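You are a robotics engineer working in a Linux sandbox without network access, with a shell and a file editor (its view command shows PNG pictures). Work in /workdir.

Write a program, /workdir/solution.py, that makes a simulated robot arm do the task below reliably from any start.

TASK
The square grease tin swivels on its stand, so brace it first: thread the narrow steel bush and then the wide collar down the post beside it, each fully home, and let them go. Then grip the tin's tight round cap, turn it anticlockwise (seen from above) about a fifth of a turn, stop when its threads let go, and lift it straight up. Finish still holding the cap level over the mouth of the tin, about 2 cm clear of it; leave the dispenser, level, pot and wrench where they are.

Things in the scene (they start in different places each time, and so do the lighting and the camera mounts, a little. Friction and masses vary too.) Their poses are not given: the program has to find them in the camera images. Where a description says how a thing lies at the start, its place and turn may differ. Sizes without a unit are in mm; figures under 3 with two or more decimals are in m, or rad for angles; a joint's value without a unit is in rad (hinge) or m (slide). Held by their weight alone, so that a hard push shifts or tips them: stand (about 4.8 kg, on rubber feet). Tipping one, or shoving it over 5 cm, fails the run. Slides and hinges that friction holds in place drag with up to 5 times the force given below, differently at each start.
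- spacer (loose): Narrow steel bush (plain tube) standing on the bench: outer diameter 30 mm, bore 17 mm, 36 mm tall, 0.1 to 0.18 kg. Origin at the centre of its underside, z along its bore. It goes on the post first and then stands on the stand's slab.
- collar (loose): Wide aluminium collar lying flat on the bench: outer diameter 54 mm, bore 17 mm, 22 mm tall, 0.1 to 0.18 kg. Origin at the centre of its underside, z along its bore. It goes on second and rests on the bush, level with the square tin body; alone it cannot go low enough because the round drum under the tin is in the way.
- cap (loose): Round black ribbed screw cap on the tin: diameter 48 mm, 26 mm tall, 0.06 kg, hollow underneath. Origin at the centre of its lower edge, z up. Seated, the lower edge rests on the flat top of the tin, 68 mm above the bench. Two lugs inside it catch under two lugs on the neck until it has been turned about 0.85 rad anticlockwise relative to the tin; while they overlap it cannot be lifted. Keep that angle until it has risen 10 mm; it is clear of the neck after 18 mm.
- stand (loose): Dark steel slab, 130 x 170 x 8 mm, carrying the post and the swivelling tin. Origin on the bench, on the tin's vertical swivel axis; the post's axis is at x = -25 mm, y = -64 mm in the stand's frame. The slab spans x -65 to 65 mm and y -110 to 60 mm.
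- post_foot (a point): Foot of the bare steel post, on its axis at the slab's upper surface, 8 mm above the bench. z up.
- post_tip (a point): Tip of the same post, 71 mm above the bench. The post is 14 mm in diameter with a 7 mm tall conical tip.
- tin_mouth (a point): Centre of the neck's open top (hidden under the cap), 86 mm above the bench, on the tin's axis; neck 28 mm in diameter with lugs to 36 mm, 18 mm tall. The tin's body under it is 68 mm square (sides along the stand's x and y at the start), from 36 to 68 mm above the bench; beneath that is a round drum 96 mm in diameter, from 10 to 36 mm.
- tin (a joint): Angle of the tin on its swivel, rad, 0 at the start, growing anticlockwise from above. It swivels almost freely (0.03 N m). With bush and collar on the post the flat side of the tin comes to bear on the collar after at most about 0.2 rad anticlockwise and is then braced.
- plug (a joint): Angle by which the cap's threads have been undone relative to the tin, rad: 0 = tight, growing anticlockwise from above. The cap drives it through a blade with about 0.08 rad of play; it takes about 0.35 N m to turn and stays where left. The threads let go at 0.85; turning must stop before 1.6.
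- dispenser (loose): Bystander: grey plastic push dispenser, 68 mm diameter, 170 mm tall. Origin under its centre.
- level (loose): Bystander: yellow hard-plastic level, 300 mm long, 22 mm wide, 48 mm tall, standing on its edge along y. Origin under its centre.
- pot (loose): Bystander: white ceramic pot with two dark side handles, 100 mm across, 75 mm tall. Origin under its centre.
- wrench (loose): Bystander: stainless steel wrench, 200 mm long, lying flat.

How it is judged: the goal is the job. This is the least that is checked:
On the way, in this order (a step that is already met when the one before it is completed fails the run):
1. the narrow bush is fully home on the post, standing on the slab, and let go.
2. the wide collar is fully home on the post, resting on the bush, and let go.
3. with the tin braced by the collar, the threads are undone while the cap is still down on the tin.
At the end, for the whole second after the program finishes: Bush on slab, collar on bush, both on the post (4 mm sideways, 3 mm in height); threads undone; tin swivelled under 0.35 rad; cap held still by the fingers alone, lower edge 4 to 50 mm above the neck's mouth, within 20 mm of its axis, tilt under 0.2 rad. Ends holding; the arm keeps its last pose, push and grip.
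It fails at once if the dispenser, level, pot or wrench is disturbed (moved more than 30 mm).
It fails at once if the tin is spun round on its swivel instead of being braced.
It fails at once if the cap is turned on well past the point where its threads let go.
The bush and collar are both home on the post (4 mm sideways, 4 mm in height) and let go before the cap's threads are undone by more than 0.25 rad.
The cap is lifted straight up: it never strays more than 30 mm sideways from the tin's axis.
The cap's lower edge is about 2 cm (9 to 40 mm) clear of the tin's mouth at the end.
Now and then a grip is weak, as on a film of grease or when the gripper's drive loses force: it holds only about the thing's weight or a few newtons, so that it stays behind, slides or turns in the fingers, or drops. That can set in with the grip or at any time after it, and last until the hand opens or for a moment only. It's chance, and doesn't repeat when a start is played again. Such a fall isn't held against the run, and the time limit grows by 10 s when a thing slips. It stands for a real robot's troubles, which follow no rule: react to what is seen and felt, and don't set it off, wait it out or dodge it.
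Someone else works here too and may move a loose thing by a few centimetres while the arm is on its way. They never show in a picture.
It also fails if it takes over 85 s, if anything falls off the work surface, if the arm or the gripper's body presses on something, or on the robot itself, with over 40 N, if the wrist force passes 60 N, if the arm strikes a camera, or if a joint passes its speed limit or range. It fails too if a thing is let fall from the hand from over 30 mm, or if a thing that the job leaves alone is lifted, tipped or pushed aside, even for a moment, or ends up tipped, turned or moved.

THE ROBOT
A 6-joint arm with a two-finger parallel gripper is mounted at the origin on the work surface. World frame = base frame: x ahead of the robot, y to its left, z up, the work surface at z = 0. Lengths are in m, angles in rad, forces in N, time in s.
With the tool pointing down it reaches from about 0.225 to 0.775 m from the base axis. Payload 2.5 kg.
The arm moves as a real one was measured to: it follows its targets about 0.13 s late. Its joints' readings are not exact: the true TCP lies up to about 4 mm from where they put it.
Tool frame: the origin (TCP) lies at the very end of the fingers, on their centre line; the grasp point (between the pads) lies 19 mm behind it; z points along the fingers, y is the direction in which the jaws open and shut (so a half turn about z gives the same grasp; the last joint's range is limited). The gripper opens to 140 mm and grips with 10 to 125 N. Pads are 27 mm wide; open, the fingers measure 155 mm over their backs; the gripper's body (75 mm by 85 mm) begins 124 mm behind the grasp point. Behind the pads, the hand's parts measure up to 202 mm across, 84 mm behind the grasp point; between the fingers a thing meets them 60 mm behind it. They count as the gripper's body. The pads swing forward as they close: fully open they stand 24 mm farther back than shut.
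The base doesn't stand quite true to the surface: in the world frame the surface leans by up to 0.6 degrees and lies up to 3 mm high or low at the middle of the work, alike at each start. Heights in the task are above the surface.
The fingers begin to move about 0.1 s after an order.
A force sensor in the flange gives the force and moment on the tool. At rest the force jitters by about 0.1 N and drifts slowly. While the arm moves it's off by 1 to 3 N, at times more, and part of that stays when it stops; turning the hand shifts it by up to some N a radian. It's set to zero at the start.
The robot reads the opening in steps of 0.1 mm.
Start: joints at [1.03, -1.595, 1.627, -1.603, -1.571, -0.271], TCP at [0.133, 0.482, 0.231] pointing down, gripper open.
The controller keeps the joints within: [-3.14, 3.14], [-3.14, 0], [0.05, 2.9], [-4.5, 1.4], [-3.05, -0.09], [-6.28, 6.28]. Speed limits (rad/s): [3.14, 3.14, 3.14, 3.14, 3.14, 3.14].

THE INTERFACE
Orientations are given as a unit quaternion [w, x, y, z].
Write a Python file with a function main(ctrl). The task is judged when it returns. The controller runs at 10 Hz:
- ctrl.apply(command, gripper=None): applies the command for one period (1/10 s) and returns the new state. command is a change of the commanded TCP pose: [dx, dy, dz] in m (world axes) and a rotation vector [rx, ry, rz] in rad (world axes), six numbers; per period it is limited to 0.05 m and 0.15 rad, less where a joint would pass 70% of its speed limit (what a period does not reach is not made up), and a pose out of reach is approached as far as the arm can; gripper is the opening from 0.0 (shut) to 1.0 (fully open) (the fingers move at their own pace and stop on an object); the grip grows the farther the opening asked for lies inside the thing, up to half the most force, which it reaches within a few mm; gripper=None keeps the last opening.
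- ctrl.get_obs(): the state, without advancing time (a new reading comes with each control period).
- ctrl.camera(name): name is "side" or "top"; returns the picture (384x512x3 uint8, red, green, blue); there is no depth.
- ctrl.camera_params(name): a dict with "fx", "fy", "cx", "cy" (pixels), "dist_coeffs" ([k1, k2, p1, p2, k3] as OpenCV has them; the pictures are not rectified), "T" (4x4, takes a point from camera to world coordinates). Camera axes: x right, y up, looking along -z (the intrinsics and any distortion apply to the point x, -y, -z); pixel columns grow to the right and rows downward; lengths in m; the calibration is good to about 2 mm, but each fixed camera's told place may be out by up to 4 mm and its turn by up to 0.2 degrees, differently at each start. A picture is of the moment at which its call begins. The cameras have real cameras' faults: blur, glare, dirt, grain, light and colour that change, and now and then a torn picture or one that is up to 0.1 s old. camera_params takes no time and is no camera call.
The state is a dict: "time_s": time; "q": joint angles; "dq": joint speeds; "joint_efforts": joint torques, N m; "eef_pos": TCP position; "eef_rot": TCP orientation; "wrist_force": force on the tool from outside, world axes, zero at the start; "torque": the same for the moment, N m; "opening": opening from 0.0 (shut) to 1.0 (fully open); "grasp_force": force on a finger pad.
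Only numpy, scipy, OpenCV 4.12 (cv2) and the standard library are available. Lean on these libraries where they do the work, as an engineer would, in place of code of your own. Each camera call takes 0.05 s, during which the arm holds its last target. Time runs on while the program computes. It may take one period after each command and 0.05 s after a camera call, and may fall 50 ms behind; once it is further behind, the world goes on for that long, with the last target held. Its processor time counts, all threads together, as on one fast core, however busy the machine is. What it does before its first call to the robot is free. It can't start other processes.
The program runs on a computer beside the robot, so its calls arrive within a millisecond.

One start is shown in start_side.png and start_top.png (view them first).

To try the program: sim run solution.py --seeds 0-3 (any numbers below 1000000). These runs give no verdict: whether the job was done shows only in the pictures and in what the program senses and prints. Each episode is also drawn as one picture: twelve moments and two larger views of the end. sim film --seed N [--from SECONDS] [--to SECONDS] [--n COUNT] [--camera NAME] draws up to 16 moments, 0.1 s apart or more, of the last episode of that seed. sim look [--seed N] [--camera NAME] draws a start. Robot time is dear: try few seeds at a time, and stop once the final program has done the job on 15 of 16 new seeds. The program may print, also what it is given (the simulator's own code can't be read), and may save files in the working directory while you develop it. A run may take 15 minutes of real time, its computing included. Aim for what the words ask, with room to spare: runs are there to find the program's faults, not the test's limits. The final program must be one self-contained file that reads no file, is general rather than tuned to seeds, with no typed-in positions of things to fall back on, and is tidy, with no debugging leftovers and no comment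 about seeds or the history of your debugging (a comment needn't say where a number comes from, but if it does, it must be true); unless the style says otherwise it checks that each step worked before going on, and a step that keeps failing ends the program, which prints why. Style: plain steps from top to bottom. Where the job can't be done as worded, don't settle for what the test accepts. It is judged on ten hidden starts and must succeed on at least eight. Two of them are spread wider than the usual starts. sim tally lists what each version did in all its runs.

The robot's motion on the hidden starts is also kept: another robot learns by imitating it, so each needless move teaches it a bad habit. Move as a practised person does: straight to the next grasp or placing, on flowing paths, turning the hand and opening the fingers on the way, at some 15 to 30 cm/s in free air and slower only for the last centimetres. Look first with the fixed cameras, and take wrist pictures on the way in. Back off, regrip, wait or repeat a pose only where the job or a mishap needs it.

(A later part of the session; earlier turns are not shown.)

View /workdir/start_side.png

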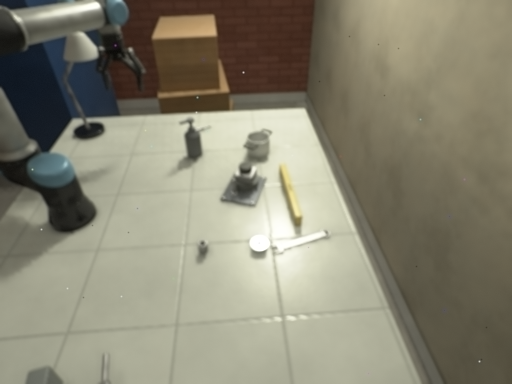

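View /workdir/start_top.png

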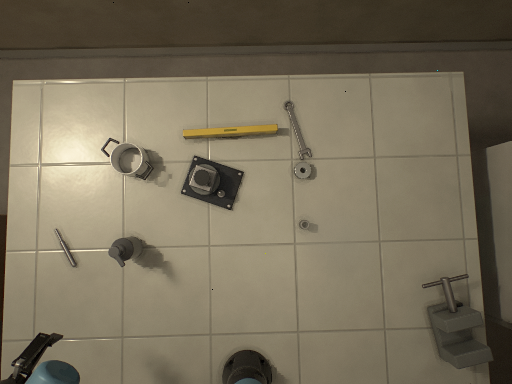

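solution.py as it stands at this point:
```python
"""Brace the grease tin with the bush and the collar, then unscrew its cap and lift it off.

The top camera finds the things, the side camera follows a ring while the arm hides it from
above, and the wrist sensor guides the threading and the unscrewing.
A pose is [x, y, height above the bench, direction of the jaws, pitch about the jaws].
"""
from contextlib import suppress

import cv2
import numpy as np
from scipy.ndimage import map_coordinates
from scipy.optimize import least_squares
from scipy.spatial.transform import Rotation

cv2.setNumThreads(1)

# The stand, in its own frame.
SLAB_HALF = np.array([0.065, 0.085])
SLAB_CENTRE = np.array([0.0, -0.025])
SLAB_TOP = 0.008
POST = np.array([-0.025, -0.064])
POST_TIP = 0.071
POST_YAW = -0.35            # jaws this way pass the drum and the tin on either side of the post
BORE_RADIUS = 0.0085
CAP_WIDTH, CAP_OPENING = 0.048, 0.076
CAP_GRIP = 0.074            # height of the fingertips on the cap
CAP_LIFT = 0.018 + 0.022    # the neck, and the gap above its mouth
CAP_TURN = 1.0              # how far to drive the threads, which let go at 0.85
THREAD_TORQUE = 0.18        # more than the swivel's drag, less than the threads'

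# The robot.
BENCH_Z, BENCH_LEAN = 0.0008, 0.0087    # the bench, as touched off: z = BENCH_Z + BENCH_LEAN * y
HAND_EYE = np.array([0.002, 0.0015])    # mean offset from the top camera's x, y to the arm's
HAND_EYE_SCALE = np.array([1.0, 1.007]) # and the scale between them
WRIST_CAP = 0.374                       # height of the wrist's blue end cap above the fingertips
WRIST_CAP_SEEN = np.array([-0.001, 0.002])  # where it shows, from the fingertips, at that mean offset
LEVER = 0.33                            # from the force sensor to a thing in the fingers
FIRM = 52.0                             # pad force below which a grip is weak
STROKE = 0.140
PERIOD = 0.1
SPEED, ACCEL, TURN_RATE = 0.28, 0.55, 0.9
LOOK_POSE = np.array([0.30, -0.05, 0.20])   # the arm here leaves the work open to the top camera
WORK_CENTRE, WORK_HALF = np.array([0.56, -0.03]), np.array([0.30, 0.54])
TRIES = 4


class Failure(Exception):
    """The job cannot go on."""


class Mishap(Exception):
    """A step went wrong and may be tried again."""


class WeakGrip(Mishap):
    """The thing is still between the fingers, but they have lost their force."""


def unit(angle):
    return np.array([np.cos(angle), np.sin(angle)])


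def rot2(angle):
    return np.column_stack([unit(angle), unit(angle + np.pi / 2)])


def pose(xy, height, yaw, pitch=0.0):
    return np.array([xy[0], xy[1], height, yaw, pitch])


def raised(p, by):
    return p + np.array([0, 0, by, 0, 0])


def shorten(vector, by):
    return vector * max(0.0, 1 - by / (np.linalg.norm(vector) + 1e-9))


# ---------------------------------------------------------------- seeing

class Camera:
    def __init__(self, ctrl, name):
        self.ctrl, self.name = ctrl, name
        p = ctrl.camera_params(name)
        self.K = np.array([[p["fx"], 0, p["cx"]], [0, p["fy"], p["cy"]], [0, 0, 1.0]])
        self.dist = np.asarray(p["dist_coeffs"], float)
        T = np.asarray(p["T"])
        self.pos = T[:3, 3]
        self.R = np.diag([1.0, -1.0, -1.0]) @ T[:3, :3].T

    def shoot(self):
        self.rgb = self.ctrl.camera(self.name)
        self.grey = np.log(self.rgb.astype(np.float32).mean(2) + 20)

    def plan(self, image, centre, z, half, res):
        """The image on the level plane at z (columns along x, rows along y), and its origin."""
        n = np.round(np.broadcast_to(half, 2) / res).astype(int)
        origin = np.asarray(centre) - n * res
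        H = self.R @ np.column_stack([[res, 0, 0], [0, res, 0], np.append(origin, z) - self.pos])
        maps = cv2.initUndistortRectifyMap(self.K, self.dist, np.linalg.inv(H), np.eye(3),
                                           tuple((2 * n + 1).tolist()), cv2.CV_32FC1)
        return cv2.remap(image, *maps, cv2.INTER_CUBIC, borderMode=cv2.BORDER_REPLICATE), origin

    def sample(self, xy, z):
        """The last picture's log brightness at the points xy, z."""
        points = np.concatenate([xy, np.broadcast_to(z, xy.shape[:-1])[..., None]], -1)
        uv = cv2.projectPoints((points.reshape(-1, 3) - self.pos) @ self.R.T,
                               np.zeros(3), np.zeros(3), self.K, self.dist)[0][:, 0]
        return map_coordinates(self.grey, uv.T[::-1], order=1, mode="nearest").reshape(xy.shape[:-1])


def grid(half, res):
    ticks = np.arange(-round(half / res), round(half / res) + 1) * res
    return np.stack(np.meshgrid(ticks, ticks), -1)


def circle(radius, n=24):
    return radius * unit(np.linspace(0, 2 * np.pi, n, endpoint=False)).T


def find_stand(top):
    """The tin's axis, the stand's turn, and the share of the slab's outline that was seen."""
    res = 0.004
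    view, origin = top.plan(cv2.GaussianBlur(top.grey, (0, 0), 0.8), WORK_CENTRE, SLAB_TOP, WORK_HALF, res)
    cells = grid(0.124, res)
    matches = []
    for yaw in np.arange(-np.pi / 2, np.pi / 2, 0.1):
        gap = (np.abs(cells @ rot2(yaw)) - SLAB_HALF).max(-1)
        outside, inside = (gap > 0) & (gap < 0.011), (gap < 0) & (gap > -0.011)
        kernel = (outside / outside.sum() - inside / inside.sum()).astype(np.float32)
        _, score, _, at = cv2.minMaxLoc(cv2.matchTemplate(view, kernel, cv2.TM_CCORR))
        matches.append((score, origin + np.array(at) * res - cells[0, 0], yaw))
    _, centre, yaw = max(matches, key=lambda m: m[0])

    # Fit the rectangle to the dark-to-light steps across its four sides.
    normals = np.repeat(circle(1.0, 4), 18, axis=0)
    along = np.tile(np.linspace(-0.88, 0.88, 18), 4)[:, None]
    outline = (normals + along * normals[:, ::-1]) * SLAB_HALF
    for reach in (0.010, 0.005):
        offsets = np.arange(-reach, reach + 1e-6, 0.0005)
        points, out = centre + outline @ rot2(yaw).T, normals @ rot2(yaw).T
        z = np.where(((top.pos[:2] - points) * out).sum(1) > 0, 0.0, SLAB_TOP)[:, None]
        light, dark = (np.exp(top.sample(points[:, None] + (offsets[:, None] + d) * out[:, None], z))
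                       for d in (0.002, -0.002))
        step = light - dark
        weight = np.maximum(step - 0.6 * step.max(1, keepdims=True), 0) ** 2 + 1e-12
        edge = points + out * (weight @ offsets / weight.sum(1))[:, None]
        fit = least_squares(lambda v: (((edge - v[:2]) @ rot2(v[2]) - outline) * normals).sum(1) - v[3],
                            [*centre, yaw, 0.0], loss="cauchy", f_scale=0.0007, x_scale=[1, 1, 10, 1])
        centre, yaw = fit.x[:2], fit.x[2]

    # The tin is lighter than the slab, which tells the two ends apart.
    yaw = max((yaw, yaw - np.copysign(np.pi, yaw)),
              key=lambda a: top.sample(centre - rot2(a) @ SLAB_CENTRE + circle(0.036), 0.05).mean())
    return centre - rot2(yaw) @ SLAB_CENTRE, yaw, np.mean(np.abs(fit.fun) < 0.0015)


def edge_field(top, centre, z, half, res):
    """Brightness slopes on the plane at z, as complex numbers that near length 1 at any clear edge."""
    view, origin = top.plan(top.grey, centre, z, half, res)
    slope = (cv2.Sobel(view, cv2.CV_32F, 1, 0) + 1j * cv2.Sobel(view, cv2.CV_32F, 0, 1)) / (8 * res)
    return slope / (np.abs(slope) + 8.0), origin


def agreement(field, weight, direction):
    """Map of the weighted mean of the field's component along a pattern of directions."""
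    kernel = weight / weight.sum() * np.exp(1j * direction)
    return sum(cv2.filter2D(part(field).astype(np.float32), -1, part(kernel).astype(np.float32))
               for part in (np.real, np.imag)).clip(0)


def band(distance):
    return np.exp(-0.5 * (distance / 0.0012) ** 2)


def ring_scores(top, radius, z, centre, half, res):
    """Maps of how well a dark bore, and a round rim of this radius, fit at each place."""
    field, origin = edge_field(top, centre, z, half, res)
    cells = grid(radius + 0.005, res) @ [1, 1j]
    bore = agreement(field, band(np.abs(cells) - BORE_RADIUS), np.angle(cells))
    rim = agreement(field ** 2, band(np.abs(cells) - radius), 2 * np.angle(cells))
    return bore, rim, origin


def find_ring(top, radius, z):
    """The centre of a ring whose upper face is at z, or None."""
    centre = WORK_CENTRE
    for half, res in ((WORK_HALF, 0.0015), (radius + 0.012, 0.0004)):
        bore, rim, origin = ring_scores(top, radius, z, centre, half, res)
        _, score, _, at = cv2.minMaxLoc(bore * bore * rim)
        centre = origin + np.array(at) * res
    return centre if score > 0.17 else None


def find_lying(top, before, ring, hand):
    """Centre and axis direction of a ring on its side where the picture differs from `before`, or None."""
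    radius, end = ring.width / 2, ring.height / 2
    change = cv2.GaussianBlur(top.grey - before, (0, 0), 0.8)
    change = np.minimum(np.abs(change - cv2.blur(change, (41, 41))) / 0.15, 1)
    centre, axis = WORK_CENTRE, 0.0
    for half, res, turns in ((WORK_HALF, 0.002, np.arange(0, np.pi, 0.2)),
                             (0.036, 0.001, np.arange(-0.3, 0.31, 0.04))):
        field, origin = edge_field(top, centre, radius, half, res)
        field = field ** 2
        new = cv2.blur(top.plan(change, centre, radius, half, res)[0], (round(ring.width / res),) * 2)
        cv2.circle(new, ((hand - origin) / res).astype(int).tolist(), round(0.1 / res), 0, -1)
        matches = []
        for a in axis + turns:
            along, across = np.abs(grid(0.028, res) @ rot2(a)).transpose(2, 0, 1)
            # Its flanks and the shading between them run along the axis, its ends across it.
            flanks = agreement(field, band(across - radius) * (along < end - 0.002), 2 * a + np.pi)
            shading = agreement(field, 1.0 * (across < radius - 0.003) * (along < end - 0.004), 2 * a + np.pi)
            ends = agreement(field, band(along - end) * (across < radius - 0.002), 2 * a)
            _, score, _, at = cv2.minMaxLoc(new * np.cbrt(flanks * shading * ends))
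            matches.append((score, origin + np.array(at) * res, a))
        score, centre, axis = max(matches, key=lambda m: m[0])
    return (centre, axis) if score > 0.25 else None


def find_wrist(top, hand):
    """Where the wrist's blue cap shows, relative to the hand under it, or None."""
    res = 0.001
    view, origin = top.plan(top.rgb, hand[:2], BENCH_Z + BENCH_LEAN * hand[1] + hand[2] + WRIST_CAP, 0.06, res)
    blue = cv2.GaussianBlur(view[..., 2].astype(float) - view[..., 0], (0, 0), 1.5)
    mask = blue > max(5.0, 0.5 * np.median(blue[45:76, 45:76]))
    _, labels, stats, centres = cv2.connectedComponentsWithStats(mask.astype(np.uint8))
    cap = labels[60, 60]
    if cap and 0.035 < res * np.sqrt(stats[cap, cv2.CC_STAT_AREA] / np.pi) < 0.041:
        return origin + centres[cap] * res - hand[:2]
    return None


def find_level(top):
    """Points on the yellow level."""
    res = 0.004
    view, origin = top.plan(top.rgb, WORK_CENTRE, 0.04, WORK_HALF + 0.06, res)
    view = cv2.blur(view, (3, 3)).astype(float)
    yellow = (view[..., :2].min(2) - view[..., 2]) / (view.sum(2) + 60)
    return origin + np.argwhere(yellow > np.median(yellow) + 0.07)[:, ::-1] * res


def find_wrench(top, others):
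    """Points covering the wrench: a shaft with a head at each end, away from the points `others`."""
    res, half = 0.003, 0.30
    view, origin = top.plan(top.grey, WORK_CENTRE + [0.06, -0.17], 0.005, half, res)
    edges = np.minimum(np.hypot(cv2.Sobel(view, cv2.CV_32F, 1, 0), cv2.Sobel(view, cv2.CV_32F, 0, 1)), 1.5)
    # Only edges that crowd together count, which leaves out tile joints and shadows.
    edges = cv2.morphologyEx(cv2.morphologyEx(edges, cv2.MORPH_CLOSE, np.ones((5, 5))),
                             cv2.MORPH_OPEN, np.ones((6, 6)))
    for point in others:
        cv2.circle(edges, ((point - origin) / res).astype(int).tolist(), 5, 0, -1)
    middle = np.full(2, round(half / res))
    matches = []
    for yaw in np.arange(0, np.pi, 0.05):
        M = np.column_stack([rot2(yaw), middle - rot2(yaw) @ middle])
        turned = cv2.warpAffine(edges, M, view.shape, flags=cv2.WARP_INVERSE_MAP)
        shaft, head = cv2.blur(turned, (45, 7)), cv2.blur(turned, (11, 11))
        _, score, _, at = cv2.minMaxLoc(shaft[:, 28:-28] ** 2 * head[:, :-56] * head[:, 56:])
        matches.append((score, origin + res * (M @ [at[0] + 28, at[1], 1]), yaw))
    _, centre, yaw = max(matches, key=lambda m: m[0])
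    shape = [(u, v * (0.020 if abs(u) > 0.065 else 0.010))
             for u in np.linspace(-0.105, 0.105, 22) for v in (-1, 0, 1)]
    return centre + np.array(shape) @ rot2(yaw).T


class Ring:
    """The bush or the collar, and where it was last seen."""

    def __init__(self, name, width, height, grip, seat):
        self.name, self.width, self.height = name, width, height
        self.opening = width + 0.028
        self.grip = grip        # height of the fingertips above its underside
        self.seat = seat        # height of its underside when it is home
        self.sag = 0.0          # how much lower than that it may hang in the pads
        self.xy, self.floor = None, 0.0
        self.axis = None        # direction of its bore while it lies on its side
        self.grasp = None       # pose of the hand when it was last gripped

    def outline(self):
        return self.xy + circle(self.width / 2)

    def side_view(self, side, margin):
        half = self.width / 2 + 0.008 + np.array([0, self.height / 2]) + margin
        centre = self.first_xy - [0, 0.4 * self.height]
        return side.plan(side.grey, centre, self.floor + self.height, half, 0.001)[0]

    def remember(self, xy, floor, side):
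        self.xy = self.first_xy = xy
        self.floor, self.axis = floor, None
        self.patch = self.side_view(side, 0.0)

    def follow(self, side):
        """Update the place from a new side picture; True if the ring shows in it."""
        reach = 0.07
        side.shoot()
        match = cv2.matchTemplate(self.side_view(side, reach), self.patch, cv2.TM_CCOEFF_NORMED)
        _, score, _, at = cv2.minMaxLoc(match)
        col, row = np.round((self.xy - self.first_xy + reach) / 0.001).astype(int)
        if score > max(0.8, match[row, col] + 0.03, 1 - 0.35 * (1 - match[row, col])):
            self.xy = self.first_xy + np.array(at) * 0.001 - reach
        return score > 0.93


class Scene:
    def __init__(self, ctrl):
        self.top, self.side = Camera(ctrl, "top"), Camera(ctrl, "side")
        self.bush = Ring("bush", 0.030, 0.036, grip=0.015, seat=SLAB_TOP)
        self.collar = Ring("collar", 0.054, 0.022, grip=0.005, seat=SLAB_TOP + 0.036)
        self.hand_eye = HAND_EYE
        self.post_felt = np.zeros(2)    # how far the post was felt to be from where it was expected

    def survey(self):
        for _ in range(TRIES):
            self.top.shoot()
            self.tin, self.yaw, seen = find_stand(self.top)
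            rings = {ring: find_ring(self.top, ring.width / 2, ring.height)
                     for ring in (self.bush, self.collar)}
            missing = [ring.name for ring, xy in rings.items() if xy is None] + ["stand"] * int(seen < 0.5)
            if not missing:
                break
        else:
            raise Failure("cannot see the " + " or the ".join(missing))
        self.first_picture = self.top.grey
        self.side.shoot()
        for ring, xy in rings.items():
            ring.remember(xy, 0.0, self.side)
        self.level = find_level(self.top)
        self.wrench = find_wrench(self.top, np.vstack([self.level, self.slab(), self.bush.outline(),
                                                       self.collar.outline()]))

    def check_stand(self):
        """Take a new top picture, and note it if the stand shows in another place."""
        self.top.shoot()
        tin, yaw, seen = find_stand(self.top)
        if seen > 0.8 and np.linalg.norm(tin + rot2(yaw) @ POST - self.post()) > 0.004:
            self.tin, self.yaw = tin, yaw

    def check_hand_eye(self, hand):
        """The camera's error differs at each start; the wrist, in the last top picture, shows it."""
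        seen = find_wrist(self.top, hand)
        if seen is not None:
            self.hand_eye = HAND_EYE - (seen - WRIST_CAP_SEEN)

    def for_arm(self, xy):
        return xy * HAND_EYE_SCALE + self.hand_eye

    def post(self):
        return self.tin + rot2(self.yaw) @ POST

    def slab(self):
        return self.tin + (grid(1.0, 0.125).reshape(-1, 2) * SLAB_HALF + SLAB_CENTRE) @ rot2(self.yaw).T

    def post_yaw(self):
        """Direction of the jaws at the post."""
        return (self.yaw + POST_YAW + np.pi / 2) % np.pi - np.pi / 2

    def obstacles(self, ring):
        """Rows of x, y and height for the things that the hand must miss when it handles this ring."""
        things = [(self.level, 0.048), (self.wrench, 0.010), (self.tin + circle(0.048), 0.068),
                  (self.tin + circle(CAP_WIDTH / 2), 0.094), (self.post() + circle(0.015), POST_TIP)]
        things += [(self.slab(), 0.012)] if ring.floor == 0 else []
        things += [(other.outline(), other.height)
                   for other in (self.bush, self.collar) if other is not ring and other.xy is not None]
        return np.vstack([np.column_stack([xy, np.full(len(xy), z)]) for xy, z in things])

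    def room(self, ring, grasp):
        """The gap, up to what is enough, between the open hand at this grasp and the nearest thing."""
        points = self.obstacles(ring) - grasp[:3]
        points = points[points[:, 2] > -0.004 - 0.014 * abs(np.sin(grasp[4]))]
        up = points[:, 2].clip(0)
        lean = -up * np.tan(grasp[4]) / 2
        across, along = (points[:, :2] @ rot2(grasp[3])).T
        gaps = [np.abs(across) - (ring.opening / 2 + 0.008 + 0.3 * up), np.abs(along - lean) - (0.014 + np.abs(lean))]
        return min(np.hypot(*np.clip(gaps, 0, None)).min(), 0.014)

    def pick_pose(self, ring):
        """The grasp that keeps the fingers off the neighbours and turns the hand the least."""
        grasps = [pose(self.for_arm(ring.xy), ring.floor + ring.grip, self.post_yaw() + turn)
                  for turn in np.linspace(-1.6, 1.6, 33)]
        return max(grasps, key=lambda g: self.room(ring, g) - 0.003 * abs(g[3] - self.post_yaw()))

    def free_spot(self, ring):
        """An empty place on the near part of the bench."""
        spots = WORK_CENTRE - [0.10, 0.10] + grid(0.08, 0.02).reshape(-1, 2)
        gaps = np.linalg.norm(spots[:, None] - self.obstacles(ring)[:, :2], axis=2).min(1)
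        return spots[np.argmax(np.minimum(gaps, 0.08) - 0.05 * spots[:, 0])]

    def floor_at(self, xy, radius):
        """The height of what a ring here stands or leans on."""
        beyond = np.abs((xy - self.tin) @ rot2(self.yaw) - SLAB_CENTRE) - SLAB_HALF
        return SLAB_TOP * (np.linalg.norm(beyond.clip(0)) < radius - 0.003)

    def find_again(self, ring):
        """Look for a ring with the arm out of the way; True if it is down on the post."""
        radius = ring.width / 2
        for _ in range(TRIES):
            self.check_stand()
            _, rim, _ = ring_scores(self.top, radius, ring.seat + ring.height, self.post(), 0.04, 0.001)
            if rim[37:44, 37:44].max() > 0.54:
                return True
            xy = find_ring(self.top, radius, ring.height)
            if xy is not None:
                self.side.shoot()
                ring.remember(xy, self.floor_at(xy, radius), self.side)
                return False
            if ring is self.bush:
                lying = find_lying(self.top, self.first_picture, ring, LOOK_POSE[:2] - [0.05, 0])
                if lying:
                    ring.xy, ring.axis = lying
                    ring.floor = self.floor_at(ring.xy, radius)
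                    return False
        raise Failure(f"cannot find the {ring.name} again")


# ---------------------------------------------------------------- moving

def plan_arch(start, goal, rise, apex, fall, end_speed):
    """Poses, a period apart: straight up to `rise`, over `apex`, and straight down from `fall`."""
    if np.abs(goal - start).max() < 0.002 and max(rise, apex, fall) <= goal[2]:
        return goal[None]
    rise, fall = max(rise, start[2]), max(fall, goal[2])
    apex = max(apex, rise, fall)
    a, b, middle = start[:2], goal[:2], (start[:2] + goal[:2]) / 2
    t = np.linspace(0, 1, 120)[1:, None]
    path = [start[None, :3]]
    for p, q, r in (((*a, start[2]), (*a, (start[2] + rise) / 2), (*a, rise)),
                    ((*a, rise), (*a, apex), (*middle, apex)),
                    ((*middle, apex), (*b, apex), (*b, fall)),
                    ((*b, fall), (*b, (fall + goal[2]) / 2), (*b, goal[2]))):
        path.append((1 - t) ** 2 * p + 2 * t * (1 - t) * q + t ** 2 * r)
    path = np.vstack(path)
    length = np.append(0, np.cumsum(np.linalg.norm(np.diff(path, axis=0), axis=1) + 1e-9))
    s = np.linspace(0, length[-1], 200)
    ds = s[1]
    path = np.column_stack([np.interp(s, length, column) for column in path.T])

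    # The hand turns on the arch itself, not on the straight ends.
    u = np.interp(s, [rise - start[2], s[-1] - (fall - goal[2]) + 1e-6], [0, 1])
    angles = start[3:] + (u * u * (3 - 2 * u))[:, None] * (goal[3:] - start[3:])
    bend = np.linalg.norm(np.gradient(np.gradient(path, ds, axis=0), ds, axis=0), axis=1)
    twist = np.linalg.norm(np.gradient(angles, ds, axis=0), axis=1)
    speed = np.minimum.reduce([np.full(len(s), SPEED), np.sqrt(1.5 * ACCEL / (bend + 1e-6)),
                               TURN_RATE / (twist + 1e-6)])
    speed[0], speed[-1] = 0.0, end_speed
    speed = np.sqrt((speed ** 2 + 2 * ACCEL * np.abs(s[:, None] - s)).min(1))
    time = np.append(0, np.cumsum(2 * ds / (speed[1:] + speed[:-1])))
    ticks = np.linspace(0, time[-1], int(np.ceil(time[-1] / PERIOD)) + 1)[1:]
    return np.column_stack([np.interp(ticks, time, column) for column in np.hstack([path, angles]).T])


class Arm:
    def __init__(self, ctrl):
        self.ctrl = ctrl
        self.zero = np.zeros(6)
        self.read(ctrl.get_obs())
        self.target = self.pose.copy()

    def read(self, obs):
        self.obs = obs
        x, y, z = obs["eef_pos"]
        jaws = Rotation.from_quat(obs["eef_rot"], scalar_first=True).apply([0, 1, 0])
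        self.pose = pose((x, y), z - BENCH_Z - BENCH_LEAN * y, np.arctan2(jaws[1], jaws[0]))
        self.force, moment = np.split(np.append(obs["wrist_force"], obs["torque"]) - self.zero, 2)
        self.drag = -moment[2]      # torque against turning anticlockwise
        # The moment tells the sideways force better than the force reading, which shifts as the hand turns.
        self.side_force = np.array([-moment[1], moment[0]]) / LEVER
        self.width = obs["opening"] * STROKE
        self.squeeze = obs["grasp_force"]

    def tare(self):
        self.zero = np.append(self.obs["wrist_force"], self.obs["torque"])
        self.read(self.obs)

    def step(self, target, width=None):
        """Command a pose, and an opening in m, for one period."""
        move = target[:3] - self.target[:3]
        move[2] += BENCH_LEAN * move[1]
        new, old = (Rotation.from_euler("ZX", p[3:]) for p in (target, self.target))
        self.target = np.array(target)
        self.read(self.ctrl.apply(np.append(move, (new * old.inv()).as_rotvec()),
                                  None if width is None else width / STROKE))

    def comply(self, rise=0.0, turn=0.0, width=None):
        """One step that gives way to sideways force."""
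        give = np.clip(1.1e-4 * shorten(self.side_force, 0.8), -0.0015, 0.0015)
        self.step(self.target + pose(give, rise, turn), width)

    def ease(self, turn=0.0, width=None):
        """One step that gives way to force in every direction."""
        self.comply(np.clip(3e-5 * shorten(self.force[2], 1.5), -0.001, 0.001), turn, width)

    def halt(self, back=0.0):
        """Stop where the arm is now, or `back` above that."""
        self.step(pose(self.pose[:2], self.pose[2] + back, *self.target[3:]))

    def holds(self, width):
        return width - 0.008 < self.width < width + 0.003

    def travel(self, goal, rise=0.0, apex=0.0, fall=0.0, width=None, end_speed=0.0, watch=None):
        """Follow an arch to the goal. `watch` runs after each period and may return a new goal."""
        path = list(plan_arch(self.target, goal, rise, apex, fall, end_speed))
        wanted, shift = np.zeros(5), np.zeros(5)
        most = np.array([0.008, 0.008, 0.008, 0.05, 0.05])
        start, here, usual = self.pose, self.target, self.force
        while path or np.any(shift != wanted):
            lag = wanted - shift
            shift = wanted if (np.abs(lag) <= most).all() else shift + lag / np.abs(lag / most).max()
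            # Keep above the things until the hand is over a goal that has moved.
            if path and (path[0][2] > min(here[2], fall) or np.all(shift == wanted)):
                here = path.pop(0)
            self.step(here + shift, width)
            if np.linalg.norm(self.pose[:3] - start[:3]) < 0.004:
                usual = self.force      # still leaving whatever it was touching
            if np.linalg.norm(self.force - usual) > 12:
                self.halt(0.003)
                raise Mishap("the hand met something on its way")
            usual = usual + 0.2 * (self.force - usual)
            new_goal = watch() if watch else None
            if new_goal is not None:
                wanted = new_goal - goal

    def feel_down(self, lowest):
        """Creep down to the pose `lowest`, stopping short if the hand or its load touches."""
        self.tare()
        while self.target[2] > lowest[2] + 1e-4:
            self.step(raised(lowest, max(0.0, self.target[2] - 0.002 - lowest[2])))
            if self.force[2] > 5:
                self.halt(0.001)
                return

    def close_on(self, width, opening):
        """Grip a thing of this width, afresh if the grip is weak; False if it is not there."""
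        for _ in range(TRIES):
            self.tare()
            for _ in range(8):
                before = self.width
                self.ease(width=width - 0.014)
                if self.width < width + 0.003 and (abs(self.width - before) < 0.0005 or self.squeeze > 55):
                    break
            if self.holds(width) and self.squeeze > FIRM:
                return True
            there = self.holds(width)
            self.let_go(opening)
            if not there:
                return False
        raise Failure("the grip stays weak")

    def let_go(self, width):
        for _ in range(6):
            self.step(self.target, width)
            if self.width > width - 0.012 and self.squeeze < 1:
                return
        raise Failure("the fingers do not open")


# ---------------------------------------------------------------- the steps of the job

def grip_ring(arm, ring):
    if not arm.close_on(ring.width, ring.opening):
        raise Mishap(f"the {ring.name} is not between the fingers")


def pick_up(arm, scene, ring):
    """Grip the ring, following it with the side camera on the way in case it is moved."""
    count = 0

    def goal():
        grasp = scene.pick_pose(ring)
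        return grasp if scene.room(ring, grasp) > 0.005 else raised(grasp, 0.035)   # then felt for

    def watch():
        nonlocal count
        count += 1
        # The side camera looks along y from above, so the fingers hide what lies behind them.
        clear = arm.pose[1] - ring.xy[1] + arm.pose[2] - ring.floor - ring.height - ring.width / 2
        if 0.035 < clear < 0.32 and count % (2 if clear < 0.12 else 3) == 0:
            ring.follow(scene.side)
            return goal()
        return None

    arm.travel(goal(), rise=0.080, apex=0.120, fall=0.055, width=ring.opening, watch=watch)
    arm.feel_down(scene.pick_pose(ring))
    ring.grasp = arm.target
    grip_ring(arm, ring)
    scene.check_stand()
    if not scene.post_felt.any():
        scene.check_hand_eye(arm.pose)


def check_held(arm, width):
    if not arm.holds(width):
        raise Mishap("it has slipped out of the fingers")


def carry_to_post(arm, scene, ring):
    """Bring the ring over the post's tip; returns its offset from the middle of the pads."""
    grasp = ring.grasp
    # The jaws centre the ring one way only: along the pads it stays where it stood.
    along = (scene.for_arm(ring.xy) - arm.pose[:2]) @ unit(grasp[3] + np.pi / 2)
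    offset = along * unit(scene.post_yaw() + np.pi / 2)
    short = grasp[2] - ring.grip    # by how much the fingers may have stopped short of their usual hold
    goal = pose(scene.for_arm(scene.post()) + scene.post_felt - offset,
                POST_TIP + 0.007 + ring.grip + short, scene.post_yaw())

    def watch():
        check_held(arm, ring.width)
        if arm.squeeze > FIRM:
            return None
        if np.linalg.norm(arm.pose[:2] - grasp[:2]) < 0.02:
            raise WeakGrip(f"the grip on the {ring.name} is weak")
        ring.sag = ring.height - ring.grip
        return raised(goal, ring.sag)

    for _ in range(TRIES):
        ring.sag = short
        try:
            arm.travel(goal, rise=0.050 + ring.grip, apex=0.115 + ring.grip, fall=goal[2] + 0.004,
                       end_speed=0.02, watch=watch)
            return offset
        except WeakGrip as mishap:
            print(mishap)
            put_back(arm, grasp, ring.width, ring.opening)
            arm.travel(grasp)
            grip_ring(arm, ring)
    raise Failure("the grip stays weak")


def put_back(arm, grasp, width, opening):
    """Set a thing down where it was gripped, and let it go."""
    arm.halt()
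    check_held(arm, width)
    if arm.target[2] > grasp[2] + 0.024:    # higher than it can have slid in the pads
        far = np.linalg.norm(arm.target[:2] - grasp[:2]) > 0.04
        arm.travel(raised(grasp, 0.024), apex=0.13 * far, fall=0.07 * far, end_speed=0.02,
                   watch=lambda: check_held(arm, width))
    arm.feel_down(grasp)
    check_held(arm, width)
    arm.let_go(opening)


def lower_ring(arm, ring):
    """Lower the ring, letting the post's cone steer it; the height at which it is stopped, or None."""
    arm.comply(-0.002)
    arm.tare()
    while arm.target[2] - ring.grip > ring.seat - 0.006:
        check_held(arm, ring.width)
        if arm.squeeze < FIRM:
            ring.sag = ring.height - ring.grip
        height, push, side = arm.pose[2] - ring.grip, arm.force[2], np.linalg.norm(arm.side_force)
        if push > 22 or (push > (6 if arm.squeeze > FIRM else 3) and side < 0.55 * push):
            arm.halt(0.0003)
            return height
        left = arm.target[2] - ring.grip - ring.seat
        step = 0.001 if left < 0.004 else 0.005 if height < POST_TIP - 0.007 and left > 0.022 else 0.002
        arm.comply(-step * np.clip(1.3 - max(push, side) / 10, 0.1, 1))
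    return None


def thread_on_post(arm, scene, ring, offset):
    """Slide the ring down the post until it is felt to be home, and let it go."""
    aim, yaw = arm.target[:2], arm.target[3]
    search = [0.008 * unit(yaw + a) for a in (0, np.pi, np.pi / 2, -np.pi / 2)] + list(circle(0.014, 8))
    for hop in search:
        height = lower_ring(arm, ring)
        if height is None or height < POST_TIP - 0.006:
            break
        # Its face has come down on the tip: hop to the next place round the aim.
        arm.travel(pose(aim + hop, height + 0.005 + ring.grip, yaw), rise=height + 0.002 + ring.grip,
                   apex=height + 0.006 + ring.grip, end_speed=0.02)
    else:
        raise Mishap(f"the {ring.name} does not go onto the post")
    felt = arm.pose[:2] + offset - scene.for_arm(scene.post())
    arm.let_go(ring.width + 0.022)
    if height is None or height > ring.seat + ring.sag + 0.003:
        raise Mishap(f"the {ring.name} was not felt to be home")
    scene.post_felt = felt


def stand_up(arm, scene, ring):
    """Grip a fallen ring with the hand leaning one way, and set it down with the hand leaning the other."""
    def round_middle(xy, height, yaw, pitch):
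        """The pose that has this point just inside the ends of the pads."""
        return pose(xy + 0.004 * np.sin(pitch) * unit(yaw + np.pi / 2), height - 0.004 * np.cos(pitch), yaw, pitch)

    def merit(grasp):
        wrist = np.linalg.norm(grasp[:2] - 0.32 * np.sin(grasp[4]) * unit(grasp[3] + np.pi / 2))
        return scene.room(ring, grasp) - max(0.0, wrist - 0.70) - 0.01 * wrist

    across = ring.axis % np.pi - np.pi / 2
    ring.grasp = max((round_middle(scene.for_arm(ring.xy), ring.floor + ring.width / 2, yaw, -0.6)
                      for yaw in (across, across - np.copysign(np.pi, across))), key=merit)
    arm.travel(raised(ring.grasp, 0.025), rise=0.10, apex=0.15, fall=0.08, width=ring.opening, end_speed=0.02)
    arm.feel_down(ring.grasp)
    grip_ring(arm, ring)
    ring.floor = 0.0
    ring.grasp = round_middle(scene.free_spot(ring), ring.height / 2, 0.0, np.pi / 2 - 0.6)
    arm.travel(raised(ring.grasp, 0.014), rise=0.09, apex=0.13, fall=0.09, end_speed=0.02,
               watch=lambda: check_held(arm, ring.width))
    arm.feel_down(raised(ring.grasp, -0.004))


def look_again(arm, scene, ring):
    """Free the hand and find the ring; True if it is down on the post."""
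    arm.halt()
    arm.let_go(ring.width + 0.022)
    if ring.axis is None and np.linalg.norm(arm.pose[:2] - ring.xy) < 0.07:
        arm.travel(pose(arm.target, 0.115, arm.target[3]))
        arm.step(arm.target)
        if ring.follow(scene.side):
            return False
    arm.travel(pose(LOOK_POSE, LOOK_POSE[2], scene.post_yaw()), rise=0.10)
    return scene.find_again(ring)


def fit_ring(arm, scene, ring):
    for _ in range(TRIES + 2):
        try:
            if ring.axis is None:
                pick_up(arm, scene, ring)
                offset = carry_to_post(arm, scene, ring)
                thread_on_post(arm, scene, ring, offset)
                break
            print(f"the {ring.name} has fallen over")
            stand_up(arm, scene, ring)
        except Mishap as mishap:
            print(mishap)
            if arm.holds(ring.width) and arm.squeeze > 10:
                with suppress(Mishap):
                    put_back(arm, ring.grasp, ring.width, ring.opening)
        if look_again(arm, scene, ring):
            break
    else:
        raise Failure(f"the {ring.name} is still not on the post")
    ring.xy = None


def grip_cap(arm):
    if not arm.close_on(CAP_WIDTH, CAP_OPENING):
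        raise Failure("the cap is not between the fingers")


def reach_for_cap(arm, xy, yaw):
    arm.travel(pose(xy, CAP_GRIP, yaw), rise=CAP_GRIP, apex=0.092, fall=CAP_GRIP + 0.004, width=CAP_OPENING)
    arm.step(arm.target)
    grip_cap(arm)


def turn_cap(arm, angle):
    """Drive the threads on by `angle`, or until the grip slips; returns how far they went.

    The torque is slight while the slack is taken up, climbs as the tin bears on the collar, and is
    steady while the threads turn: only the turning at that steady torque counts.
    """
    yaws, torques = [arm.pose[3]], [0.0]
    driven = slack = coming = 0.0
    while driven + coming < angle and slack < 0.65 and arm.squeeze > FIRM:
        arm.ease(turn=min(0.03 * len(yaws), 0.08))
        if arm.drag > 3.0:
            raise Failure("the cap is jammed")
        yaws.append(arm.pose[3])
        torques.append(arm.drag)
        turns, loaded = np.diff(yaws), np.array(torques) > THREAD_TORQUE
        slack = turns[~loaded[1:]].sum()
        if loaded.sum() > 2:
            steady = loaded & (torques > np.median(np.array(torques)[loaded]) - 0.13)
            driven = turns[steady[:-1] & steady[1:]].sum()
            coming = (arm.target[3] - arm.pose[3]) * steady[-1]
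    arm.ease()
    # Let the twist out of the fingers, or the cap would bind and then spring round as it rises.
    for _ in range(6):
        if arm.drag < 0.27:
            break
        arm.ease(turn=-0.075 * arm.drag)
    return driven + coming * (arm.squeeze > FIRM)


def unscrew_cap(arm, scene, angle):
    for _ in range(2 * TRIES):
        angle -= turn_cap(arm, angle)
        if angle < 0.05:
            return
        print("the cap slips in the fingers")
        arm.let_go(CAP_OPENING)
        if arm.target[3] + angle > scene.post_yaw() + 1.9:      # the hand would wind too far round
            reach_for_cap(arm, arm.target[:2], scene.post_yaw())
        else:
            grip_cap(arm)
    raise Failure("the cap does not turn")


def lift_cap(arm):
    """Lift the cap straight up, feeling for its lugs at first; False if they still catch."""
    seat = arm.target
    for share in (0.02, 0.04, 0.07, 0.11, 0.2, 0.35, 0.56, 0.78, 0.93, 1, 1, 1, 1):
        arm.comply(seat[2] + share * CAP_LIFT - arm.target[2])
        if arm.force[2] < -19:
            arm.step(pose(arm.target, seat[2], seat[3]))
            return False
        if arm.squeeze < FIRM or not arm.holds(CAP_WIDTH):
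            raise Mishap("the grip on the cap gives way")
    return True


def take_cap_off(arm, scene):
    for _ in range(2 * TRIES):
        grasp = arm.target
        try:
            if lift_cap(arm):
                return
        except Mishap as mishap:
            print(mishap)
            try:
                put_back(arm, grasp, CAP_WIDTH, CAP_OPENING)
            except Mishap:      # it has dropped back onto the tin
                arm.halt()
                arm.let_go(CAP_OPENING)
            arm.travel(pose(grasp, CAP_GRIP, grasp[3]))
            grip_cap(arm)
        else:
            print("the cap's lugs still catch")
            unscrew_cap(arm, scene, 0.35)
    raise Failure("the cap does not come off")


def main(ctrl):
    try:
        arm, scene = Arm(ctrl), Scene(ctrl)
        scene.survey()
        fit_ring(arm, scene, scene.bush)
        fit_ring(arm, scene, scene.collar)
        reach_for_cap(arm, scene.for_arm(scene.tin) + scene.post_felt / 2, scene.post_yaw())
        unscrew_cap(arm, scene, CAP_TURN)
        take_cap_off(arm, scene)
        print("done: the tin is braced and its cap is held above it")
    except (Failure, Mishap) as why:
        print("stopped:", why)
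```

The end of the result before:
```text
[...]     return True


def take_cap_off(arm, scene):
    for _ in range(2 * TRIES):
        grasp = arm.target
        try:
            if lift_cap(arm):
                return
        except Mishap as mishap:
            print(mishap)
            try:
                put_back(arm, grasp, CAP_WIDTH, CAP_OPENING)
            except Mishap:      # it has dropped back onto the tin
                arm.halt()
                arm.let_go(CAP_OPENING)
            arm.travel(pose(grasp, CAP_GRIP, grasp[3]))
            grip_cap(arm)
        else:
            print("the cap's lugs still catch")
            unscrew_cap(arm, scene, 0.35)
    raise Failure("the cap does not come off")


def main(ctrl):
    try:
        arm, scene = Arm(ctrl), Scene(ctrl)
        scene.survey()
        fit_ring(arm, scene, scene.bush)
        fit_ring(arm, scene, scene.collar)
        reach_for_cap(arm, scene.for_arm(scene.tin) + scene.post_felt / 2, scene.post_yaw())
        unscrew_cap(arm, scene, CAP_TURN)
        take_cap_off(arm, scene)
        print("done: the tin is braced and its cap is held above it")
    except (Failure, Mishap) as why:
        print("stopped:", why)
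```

```bash
cd /workdir; python3 - <<'E'
s=open('solution.py').read()
def rep(a,b):
    global s
    assert s.count(a)==1,(a,s.count(a));s=s.replace(a,b)
rep('''    arm.tare()
    while arm.target[2] - ring.grip > ring.seat - 0.006:
        check_held(arm, ring.width)
        if arm.squeeze < FIRM:
            ring.sag = ring.height - ring.grip
        height, push, side = arm.pose[2] - ring.grip, arm.force[2], np.linalg.norm(arm.side_force)
        if push > 22 or (push > (6 if arm.squeeze > FIRM else 3) and side < 0.55 * push):
''','''    arm.tare()
    pushes = []
    while arm.target[2] - ring.grip > ring.seat - 0.006:
        check_held(arm, ring.width)
        height, push, side = arm.pose[2] - ring.grip, arm.force[2], np.linalg.norm(arm.side_force)
        pushes.append(push)
        touching = push > 6
        if arm.squeeze < FIRM:      # a weak grip passes on only a slight, lasting push
            ring.sag = ring.height - ring.grip
            touching |= min(pushes[-3:]) > 2
        # The cone pushes mostly sideways; the tip and the seat push straight up.
        if push > 22 or (touching and side < 0.55 * push):
''')
rep('''def find_ring(top, radius, z):
    """The centre of a ring whose upper face is at z, or None."""''','''def find_ring(top, radius, z, other=None):
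    """The centre of a ring whose upper face is at z, not counting one at `other`, or None."""''')
rep('''        _, score, _, at = cv2.minMaxLoc(bore * bore * rim)''','''        if other is not None:
            cv2.circle(bore, ((other - origin) / res).astype(int).tolist(), round(0.025 / res), 0, -1)
        _, score, _, at = cv2.minMaxLoc(bore * bore * rim)''')
rep("score > 0.17 else","score > 0.13 else")
rep('''            rings = {ring: find_ring(self.top, ring.width / 2, ring.height)
                     for ring in (self.bush, self.collar)}
''','''            rings = {self.collar: find_ring(self.top, self.collar.width / 2, self.collar.height)}
            rings[self.bush] = find_ring(self.top, self.bush.width / 2, self.bush.height, rings[self.collar])
''')
rep("xy = find_ring(self.top, radius, ring.height)","xy = find_ring(self.top, radius, ring.height, self.collar.xy if ring is self.bush else None)")
open('solution.py','w').write(s)
E
mkdir -p data/look; for i in $(seq 200 247); do p=$(sim look --seed $i --camera top | sed 's/picture: //'); mv $p data/look/$i.png; done; python3 - <<'E'
import cv2,glob,pickle,numpy as np
print(cv2.imread('/workdir/data/look/200.png').shape)
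for f in sorted(glob.glob('/workdir/data/g*.pkl')):
    d=pickle.load(open(f,'rb'))
    for n in('top','side'):
        a=np.array(d[n],float).mean(3);r=np.abs(a-np.median(a,0)).mean(2);print(n,(r.max(1)/np.median(r)).round(1),end=' ')
    print()
E
```

```text
(384, 512, 3)
top [1.3 1.3 1.3 1.3 1.2 1.3] side [1.6 1.6 1.6 1.5 1.6 1.6] 
top [1.4 1.4 1.4 1.4 1.4 1.5] side [1.7 4.1 2.3 2.3 4.  1.7] 
top [1.3 2.2 2.  1.5 2.2 1.5] side [1.5 1.6 1.5 1.5 1.5 1.5] 
top [1.3 1.5 1.3 1.5 1.3 1.4] side [1.6 1.6 1.5 1.7 1.5 1.5] 
top [1.6 3.6 2.2 2.3 3.9 1.5] side [2.  3.3 2.5 1.9 2.9 2.3] 
top [1.2 1.2 1.2 1.2 1.2 1.2] side [1.6 1.9 2.  2.  2.8 1.7] 
top [1.5 2.3 1.7 1.8 2.3 1.7] side [1.7 4.1 2.3 2.2 4.3 2. ] 
top [1.7 4.2 2.4 2.5 4.2 1.9] side [1.6 1.4 1.4 1.4 1.5 1.4] 
top [1.2 2.2 1.3 1.3 2.  1.2] side [1.6 3.7 2.2 2.1 3.8 1.6] 
top [1.9 1.7 1.7 1.8 1.7 1.9] side [1.6 3.5 2.1 2.1 3.7 1.4] 
top [1.5 1.4 1.4 1.4 1.4 1.5] side [1.6 4.2 2.2 2.4 3.6 1.7] 
top [2.2 4.9 2.5 2.3 4.3 2.2] side [1.8 4.2 2.3 2.3 4.2 1.8]
```

```bash
cd /workdir; cat > dev/t7.py <<'E'
import pickle,glob,time,sys
sys.path.insert(0,'.')
from solution import *
np.set_printoptions(precision=3,suppress=True,linewidth=160)
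d=pickle.load(open(sorted(glob.glob('data/g*.pkl'))[0],'rb'))
class C:
    def __init__(s,im):s.im=im
    def camera_params(s,n):return d[n+'_p']
    def camera(s,n):return s.im
out=[];rows=[]
for f in sorted(glob.glob('data/look/*.png')):
    im=cv2.imread(f);S=Scene(C(im[...,::-1].copy()))
    try:S.survey()
    except Failure as e: print(f,e);continue
    v=im.copy()
    def pr(xy,z): return cv2.projectPoints((np.c_[xy,np.full(len(xy),z)]-S.top.pos)@S.top.R.T,np.zeros(3),np.zeros(3),S.top.K,S.top.dist)[0][:,0].round().astype(int)
    for p in pr(S.wrench,.005): v[p[1],p[0]]=(0,0,255)
    cv2.circle(v,pr(S.post()[None],.03)[0],6,(255,0,255))
    sc=[]
    for r,col in((S.bush,(0,200,0)),(S.collar,(255,0,0))):
        g=S.pick_pose(r)
        cv2.polylines(v,[pr(r.xy+(np.array([[1,1],[1,-1],[-1,-1],[-1,1]])*[r.width/2+.022,.0135])@rot2(g[3]).T,r.grip)],True,col)
        b,rim,o=ring_scores(S.top,r.width/2,r.height,WORK_CENTRE,WORK_HALF,.0015);m=b*b*rim;a=m.max()
        for q in (S.bush,S.collar): cv2.circle(m,((q.xy-o)/.0015).astype(int).tolist(),16,0,-1)
        sc+=[a,m.max(),S.room(r,g)]
    rows.append([find_stand(S.top)[2],S.yaw,*sc,np.hypot(*S.bush.xy),np.hypot(*S.collar.xy)]);out.append(v[95:275,140:400])
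rows=np.array(rows);print(len(rows));print(np.sort(rows,0)[[0,1,2,-3,-2,-1]])
while len(out)%7: out.append(out[0]*0)
cv2.imwrite('pics/o.png',np.vstack([np.hstack(out[i:i+7]) for i in range(0,len(out),7)]))
E
python3 dev/t7.py
```

View /workdir/pics/o.png

```text
data/look/231.png cannot see the bush
47
[[ 0.806 -0.325  0.229  0.043  0.014  0.277  0.033  0.01   0.444  0.415]
 [ 0.847 -0.304  0.23   0.043  0.014  0.293  0.034  0.01   0.451  0.417]
 [ 0.861 -0.303  0.242  0.044  0.014  0.304  0.036  0.014  0.46   0.451]
 [ 1.     0.275  0.369  0.129  0.014  0.502  0.081  0.014  0.689  0.713]
 [ 1.     0.295  0.385  0.13   0.014  0.503  0.082  0.014  0.699  0.713]
 [ 1.     0.359  0.4    0.131  0.014  0.51   0.095  0.014  0.717  0.736]]
```

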